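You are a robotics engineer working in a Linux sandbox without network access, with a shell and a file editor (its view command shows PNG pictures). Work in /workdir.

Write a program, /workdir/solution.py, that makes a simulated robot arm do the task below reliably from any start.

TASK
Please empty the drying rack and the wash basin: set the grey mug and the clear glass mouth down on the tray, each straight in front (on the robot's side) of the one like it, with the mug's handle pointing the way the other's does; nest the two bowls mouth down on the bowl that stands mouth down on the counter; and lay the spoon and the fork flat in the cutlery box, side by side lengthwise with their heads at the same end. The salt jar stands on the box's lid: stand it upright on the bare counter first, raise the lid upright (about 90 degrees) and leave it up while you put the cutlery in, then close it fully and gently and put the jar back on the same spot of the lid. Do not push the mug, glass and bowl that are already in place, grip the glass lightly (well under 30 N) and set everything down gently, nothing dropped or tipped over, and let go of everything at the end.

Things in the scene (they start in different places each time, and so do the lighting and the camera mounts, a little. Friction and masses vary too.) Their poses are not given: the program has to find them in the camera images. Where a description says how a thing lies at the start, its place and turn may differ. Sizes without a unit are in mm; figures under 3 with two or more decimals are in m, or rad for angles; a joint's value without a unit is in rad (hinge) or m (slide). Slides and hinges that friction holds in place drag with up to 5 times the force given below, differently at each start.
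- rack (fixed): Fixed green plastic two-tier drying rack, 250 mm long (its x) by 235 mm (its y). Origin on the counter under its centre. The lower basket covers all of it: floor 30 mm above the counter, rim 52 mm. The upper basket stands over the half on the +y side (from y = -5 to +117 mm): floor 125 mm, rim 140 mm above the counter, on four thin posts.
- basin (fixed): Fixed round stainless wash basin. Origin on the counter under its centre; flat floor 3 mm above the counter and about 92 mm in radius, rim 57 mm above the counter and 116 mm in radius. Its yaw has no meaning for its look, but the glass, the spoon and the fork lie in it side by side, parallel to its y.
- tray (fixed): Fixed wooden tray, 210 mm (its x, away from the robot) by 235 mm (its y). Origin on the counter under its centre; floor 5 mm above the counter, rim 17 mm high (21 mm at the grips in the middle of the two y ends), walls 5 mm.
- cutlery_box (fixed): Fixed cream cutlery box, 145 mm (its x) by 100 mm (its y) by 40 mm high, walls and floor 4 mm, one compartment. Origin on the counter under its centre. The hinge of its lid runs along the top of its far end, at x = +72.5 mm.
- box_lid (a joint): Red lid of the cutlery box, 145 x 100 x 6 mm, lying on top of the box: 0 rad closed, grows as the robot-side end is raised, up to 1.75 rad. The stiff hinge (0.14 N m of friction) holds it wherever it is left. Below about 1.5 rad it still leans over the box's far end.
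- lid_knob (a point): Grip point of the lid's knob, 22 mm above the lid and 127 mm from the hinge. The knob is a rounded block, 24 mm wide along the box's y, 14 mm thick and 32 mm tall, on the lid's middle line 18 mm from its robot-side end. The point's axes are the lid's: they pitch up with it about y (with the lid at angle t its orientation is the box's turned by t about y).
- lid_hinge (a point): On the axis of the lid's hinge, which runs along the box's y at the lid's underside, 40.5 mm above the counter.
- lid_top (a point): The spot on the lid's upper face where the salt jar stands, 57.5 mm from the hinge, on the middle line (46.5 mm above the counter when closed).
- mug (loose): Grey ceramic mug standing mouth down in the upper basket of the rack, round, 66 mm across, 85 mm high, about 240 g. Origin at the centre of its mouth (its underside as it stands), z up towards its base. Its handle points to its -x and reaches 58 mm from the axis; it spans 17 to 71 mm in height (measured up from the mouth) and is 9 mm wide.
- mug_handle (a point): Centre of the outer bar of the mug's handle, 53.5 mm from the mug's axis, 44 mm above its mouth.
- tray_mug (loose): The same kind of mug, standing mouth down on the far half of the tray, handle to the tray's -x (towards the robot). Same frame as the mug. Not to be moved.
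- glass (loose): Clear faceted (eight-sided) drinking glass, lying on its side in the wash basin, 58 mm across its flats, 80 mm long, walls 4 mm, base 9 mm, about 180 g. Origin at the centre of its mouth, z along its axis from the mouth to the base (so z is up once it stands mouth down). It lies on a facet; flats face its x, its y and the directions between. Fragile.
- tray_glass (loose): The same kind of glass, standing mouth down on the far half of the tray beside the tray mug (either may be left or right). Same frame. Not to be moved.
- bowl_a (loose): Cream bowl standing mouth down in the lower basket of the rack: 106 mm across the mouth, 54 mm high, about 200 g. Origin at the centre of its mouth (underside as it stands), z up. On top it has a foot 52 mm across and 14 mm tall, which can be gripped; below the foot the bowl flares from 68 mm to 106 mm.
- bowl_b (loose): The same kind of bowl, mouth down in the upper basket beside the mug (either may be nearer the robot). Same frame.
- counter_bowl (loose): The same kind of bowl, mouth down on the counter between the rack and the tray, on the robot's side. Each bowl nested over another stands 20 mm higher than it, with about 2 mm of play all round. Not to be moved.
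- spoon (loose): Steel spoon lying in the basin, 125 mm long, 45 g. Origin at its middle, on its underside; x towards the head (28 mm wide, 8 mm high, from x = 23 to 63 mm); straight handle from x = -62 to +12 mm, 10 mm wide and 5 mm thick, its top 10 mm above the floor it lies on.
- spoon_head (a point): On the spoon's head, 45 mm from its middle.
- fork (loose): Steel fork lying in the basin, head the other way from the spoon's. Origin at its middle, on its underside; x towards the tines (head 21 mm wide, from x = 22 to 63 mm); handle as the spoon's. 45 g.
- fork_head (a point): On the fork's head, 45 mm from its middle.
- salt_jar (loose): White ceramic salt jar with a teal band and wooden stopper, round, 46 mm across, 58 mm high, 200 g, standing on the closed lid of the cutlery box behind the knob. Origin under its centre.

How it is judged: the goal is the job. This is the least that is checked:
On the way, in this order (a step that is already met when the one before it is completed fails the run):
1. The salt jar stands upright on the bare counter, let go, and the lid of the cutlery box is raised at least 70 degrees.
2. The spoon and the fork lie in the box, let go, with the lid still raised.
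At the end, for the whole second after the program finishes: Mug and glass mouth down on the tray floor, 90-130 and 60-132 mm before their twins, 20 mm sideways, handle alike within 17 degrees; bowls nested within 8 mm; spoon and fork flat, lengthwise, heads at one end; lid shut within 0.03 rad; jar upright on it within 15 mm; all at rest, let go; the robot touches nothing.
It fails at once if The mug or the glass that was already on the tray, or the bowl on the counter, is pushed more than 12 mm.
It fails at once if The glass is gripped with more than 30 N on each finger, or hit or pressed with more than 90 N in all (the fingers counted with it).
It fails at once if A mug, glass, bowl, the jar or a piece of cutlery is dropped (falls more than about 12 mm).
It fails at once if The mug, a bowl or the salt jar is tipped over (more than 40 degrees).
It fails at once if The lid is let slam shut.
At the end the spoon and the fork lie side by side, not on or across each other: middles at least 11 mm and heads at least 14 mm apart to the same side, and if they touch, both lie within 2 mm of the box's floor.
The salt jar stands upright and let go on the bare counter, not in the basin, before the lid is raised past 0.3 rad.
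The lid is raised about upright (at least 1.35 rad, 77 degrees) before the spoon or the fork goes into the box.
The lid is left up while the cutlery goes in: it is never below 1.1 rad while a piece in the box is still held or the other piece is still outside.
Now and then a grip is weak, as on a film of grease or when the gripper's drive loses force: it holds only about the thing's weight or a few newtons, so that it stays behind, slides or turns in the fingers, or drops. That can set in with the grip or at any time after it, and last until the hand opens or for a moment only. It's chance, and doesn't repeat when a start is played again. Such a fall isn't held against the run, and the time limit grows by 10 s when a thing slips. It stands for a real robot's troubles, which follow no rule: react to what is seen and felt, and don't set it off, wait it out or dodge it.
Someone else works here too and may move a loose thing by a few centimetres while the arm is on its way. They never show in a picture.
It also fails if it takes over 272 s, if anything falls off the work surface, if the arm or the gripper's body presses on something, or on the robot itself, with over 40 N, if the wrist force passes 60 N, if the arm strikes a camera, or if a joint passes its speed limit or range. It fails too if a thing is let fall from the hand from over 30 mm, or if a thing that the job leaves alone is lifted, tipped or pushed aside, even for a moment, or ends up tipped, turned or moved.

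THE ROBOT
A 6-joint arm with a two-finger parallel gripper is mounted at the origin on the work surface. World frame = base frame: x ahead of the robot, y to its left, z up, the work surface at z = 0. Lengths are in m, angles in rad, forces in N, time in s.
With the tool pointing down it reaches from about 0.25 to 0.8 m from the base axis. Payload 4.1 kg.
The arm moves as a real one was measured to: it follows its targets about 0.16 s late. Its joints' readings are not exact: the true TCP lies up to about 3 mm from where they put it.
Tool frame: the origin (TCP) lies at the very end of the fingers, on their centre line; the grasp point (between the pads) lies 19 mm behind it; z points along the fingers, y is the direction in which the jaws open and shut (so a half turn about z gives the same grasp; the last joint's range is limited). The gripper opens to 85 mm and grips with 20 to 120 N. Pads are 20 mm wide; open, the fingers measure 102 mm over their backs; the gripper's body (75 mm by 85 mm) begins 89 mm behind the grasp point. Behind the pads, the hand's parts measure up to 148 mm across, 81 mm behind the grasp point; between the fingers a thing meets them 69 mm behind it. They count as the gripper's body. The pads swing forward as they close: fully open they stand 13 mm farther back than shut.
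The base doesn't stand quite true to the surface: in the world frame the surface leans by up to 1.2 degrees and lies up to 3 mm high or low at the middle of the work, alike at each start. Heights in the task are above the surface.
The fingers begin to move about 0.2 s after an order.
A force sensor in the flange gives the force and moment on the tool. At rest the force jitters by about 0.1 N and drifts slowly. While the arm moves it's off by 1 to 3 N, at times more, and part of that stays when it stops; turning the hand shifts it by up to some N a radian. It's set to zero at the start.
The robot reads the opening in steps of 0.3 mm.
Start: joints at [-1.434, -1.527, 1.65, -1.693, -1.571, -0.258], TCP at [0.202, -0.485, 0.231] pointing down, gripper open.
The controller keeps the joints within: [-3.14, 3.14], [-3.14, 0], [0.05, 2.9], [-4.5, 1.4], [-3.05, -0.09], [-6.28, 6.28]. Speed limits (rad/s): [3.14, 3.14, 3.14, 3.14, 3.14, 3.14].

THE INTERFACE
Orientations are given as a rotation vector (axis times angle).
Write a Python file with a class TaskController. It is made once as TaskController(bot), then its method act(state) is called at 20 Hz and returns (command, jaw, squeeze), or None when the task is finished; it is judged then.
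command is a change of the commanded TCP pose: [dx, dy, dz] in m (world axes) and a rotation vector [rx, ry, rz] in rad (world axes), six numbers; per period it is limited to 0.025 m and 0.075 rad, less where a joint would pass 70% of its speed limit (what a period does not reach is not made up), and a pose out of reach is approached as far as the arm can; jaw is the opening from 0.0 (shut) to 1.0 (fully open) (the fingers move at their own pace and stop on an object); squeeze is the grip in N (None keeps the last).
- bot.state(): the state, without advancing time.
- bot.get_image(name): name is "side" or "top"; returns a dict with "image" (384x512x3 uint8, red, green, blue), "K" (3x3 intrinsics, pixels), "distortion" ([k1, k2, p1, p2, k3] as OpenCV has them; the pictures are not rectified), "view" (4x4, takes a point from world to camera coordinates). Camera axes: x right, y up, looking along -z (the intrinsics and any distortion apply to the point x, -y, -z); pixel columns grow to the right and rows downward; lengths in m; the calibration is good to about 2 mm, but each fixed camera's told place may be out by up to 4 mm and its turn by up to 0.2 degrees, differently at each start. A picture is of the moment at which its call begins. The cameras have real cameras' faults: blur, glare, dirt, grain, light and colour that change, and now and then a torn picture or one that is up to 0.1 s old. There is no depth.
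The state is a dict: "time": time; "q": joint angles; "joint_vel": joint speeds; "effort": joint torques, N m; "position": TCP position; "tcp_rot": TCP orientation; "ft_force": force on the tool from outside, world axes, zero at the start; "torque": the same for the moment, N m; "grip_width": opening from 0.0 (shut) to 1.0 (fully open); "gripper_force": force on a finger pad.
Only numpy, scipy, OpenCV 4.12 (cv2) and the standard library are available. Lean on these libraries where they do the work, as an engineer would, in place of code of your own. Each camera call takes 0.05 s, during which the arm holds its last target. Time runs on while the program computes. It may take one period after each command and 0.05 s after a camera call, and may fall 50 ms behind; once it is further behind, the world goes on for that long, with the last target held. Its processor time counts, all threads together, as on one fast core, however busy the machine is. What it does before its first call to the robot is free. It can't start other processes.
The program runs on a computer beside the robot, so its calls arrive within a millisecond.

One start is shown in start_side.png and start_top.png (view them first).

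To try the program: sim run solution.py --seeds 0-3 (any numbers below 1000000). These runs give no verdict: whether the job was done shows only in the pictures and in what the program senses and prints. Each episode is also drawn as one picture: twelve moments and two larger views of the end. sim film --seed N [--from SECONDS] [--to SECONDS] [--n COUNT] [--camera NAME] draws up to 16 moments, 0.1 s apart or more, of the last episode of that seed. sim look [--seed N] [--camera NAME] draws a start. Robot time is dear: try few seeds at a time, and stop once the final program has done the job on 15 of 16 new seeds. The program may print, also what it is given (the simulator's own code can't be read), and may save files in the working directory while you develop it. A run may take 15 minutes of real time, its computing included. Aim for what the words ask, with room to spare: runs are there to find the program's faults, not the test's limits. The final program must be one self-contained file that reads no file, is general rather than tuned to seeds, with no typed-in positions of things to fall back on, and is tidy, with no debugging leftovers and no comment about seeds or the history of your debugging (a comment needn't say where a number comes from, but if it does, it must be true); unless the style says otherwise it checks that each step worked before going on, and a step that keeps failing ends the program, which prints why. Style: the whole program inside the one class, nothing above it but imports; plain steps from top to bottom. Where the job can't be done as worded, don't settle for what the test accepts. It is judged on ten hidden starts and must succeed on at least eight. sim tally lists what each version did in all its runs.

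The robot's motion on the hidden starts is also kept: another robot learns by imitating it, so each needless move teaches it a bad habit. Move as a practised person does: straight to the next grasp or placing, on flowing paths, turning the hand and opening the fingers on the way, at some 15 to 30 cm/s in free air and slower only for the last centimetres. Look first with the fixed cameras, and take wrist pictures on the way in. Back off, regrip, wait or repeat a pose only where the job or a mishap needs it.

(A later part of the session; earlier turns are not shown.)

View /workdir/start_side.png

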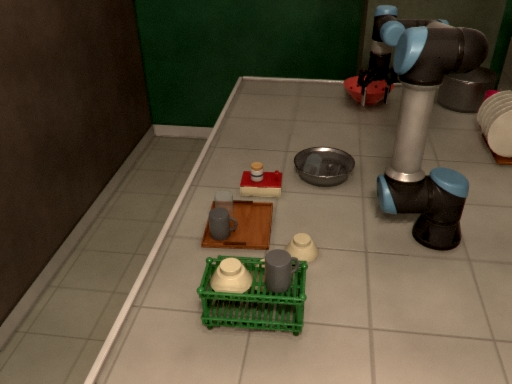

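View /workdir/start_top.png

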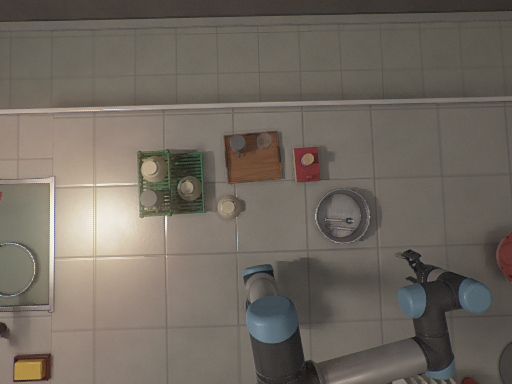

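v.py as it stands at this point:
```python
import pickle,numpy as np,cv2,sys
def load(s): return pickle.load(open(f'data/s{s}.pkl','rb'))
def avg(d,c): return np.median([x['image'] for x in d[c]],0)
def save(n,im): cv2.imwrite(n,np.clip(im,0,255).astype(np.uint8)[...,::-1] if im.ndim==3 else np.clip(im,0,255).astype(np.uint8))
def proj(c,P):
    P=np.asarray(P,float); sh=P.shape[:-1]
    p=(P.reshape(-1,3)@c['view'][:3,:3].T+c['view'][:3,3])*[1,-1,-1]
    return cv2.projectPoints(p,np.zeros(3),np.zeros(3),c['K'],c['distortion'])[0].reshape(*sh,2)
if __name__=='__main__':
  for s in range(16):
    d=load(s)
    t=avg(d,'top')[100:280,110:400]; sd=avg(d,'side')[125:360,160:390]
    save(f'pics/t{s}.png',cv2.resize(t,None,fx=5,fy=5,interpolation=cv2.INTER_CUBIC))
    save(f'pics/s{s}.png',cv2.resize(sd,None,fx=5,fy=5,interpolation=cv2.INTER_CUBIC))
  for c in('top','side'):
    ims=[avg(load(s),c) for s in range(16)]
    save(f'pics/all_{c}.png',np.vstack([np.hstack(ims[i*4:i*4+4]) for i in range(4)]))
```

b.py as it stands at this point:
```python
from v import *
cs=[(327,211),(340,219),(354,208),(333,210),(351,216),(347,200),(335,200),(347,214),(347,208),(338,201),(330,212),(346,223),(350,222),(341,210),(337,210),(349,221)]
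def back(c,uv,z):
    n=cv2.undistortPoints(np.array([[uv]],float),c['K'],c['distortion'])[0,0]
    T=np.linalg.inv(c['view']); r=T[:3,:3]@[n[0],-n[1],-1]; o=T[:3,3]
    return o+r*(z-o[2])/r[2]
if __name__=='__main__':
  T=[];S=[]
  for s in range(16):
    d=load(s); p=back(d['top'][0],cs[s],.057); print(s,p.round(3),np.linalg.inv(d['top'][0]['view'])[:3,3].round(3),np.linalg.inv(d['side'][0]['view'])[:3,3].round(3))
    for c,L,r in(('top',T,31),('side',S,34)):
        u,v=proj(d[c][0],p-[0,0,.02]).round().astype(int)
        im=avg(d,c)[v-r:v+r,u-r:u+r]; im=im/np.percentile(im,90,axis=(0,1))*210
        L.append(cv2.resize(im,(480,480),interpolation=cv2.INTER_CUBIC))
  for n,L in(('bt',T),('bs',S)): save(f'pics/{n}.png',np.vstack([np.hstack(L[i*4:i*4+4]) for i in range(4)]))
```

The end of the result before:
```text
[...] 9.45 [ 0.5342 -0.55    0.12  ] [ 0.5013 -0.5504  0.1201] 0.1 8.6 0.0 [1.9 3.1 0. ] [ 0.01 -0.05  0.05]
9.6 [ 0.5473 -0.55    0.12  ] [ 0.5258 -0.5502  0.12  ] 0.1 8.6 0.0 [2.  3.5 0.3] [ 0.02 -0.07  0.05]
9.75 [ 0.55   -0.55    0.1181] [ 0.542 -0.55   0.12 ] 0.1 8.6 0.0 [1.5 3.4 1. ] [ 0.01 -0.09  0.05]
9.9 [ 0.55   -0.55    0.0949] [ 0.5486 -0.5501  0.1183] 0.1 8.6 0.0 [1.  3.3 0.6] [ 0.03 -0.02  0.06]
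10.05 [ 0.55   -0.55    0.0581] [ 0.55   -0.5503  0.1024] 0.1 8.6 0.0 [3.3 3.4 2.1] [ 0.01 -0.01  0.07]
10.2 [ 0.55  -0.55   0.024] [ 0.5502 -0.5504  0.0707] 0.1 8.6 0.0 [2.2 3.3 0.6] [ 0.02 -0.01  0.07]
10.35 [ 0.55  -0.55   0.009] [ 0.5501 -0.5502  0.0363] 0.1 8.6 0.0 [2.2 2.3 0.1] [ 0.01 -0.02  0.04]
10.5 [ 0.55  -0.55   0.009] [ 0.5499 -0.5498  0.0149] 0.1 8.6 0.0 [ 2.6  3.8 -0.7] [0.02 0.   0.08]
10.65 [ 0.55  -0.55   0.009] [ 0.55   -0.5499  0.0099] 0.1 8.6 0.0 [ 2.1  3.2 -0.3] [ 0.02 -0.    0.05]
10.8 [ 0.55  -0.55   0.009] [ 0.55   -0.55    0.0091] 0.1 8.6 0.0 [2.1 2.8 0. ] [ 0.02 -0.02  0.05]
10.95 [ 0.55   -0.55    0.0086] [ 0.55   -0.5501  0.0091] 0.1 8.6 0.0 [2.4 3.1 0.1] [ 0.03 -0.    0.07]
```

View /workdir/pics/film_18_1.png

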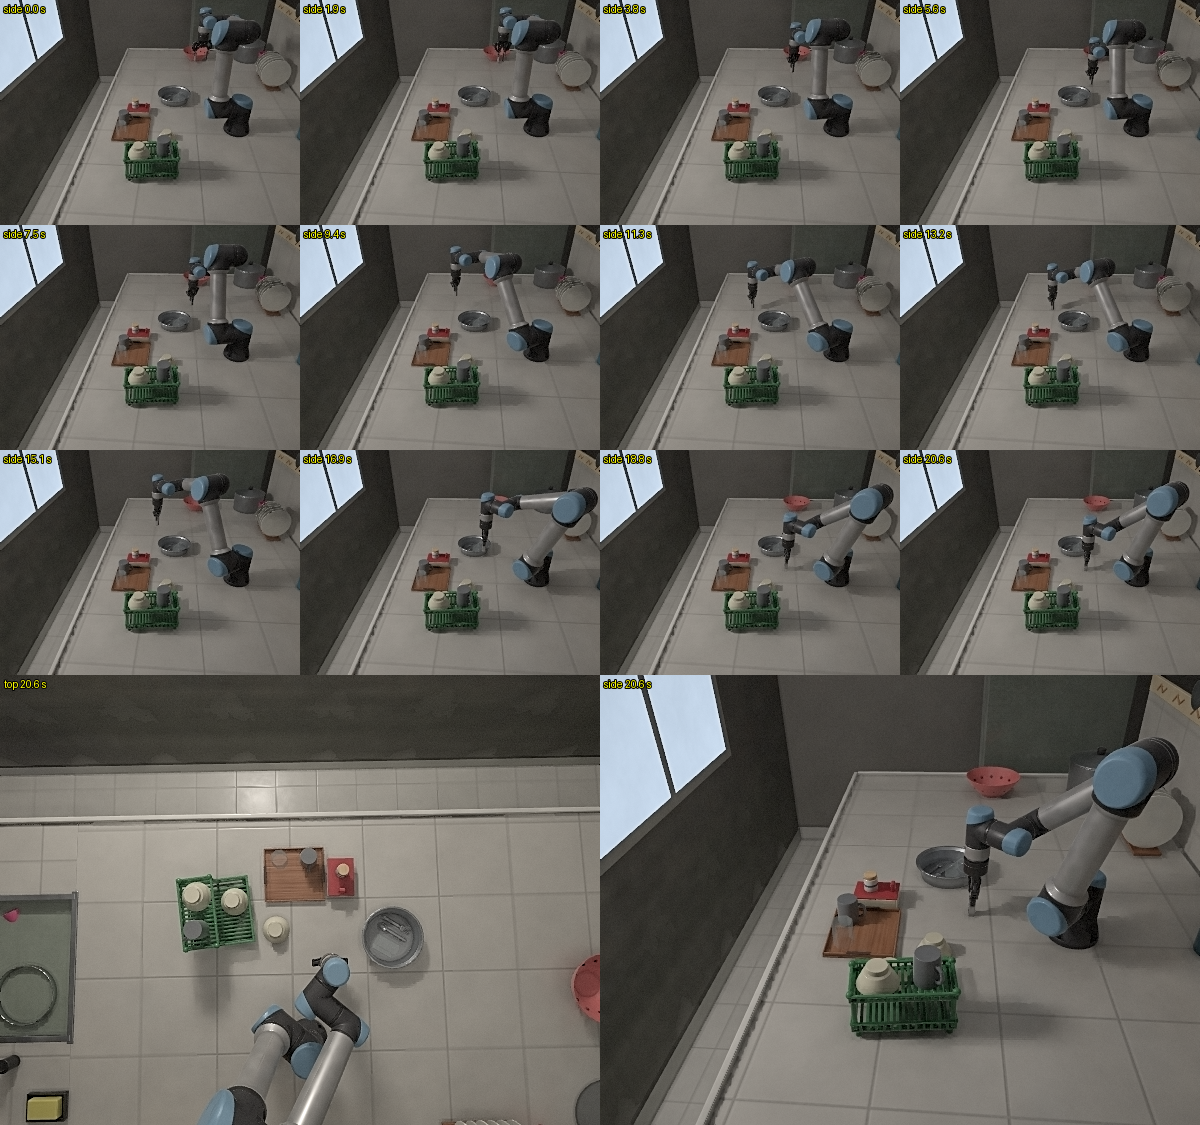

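```bash
cd /workdir; cat > b2.py <<'E'
from v import *
from b import back
T=[];S=[]
for s in range(16):
    d=load(s); t=avg(d,'top'); t=t/np.median(t[120:260,100:400],axis=(0,1))
    m=(t[...,1]>1.25*t[...,0])&(t[...,1]>1.2*t[...,2]); m[:125]=0; m[:,:100]=0;m[250:]=0
    v,u=np.nonzero(m); p=back(d['top'][0],(np.percentile(u,[2,98]).mean(),np.percentile(v,[2,98]).mean()),.1)
    for c,L,r,o in(('top',T,42,0),('side',S,60,[0,.05,.06])):
        u,v=proj(d[c][0],p+o).round().astype(int)
        im=avg(d,c)[v-r:v+r,u-r:u+r]; im=im/np.percentile(im,90,axis=(0,1))*230
        L.append(cv2.resize(im,(480,480),interpolation=cv2.INTER_CUBIC))
for n,L in(('bt',T),('bs',S)): save(f'pics/{n}.png',np.vstack([np.hstack(L[i*4:i*4+4]) for i in range(4)]))
for s in (2,9,12):
  d=load(s)
  for c in('top','side'):
    a=np.array([x['image'] for x in d[c]],float); print(s,c,a[:,150:300,150:400].std(0).mean(),a.mean((1,2,3)).round(1))
E
python3 b2.py
```

View /workdir/pics/bt.png

View /workdir/pics/bs.png

```text
2 top 4.203075346892638 [112.1 112.2 118.  110.1 113.4 106.3]
2 side 3.4929630742173847 [73.3 73.1 73.3 73.4 73.6 73.5]
9 top 6.403564559432118 [160.8 168.1 164.  166.7 164.1 163.9]
9 side 1.744686801510059 [94.8 94.9 94.8 94.7 94.6 94.8]
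12 top 16.649206466424207 [180.2 180.3 173.8 173.8 177.3 171.7]
12 side 25.564102252801526 [124.7 121.5 120.5 122.9 125.1 125.2]
```

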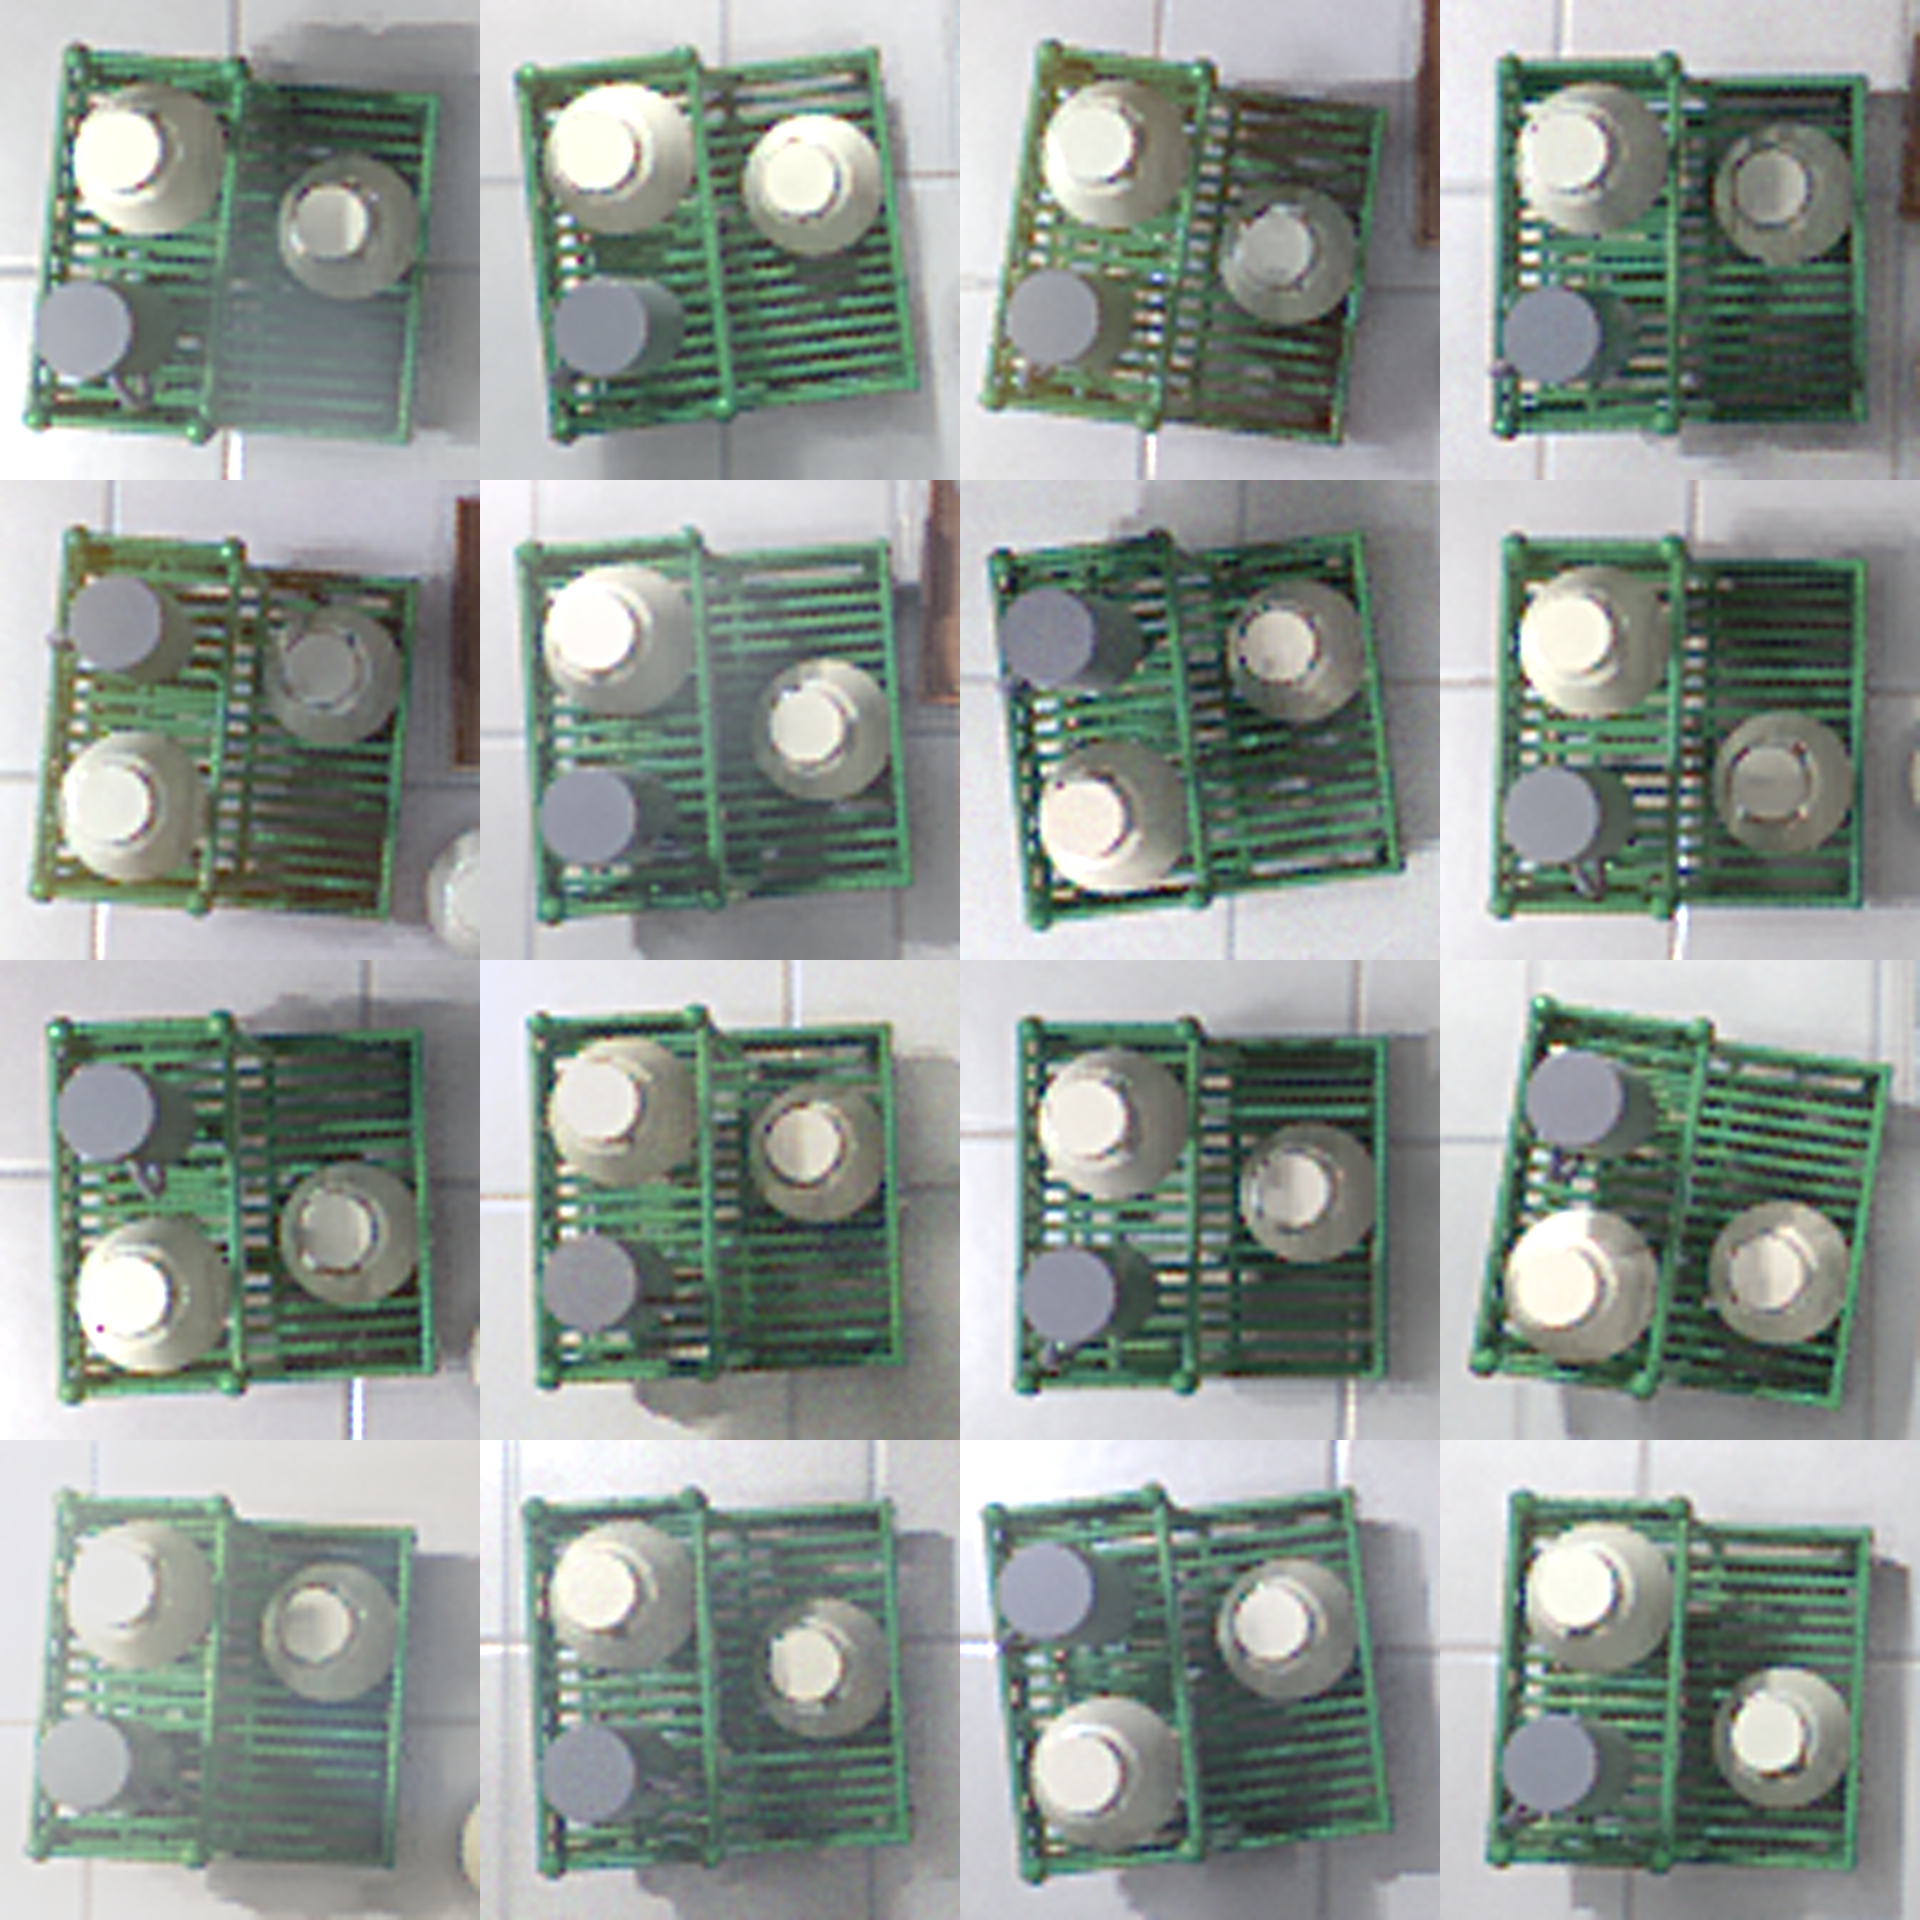

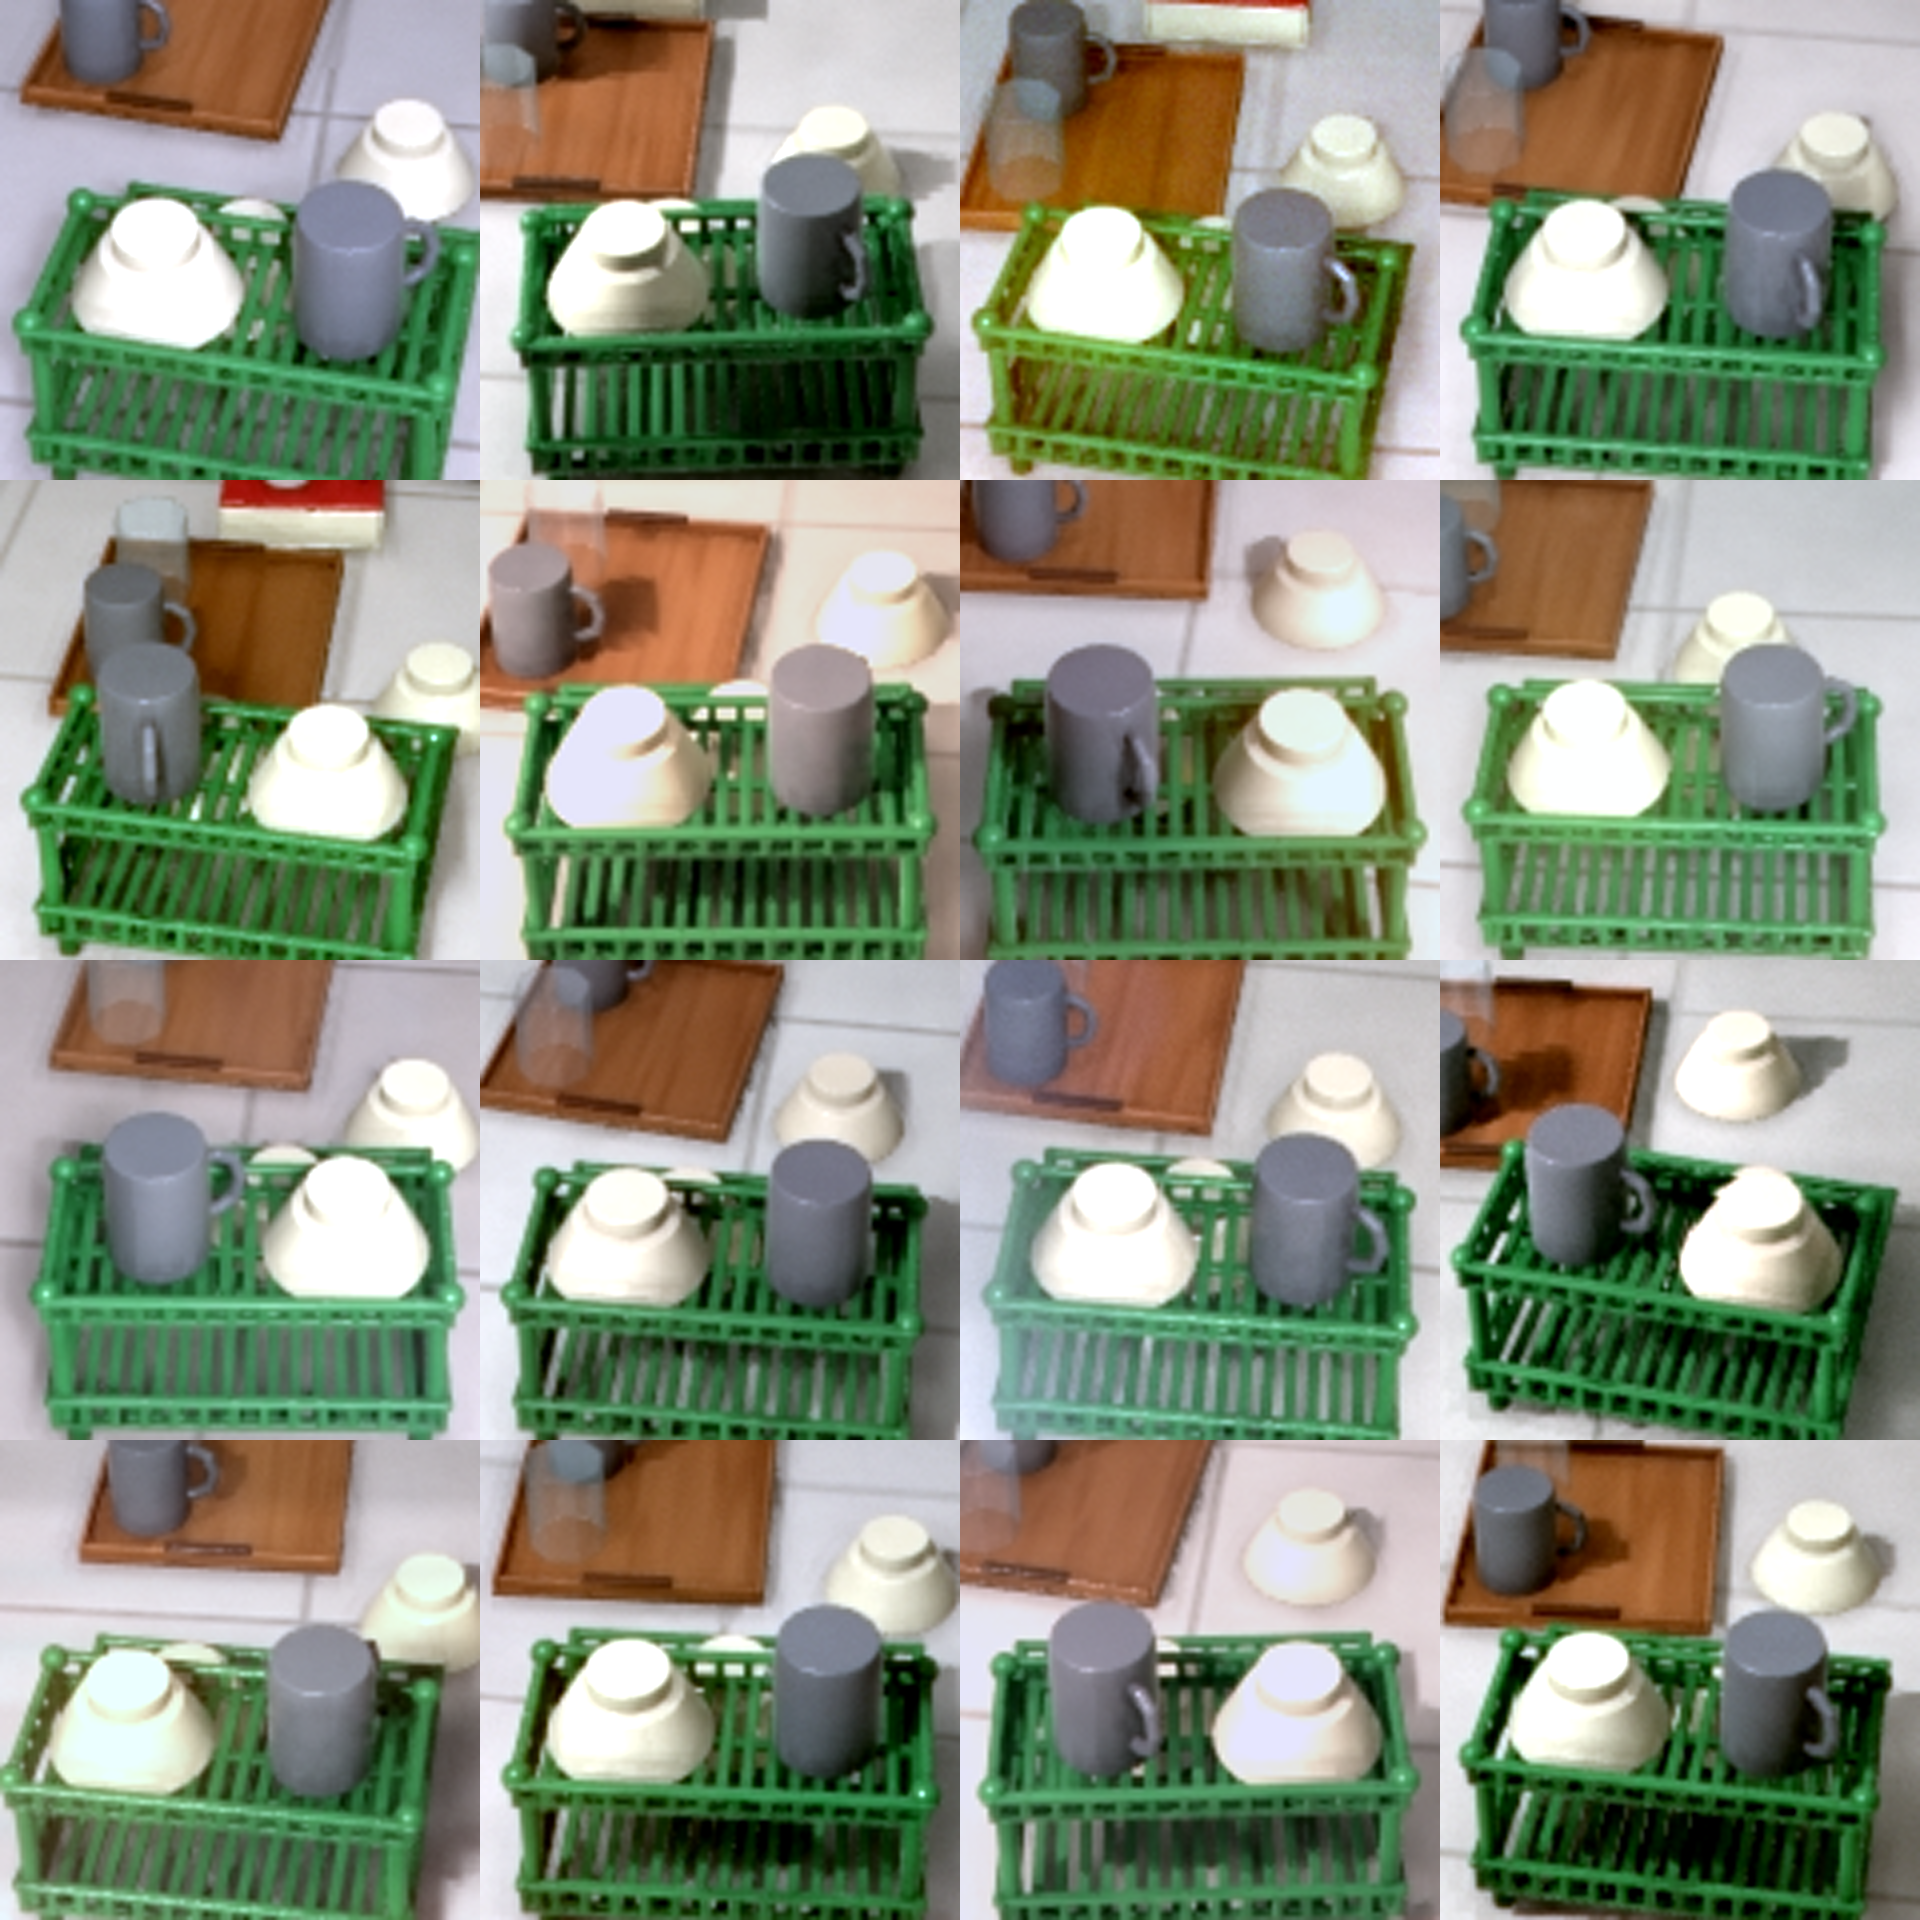

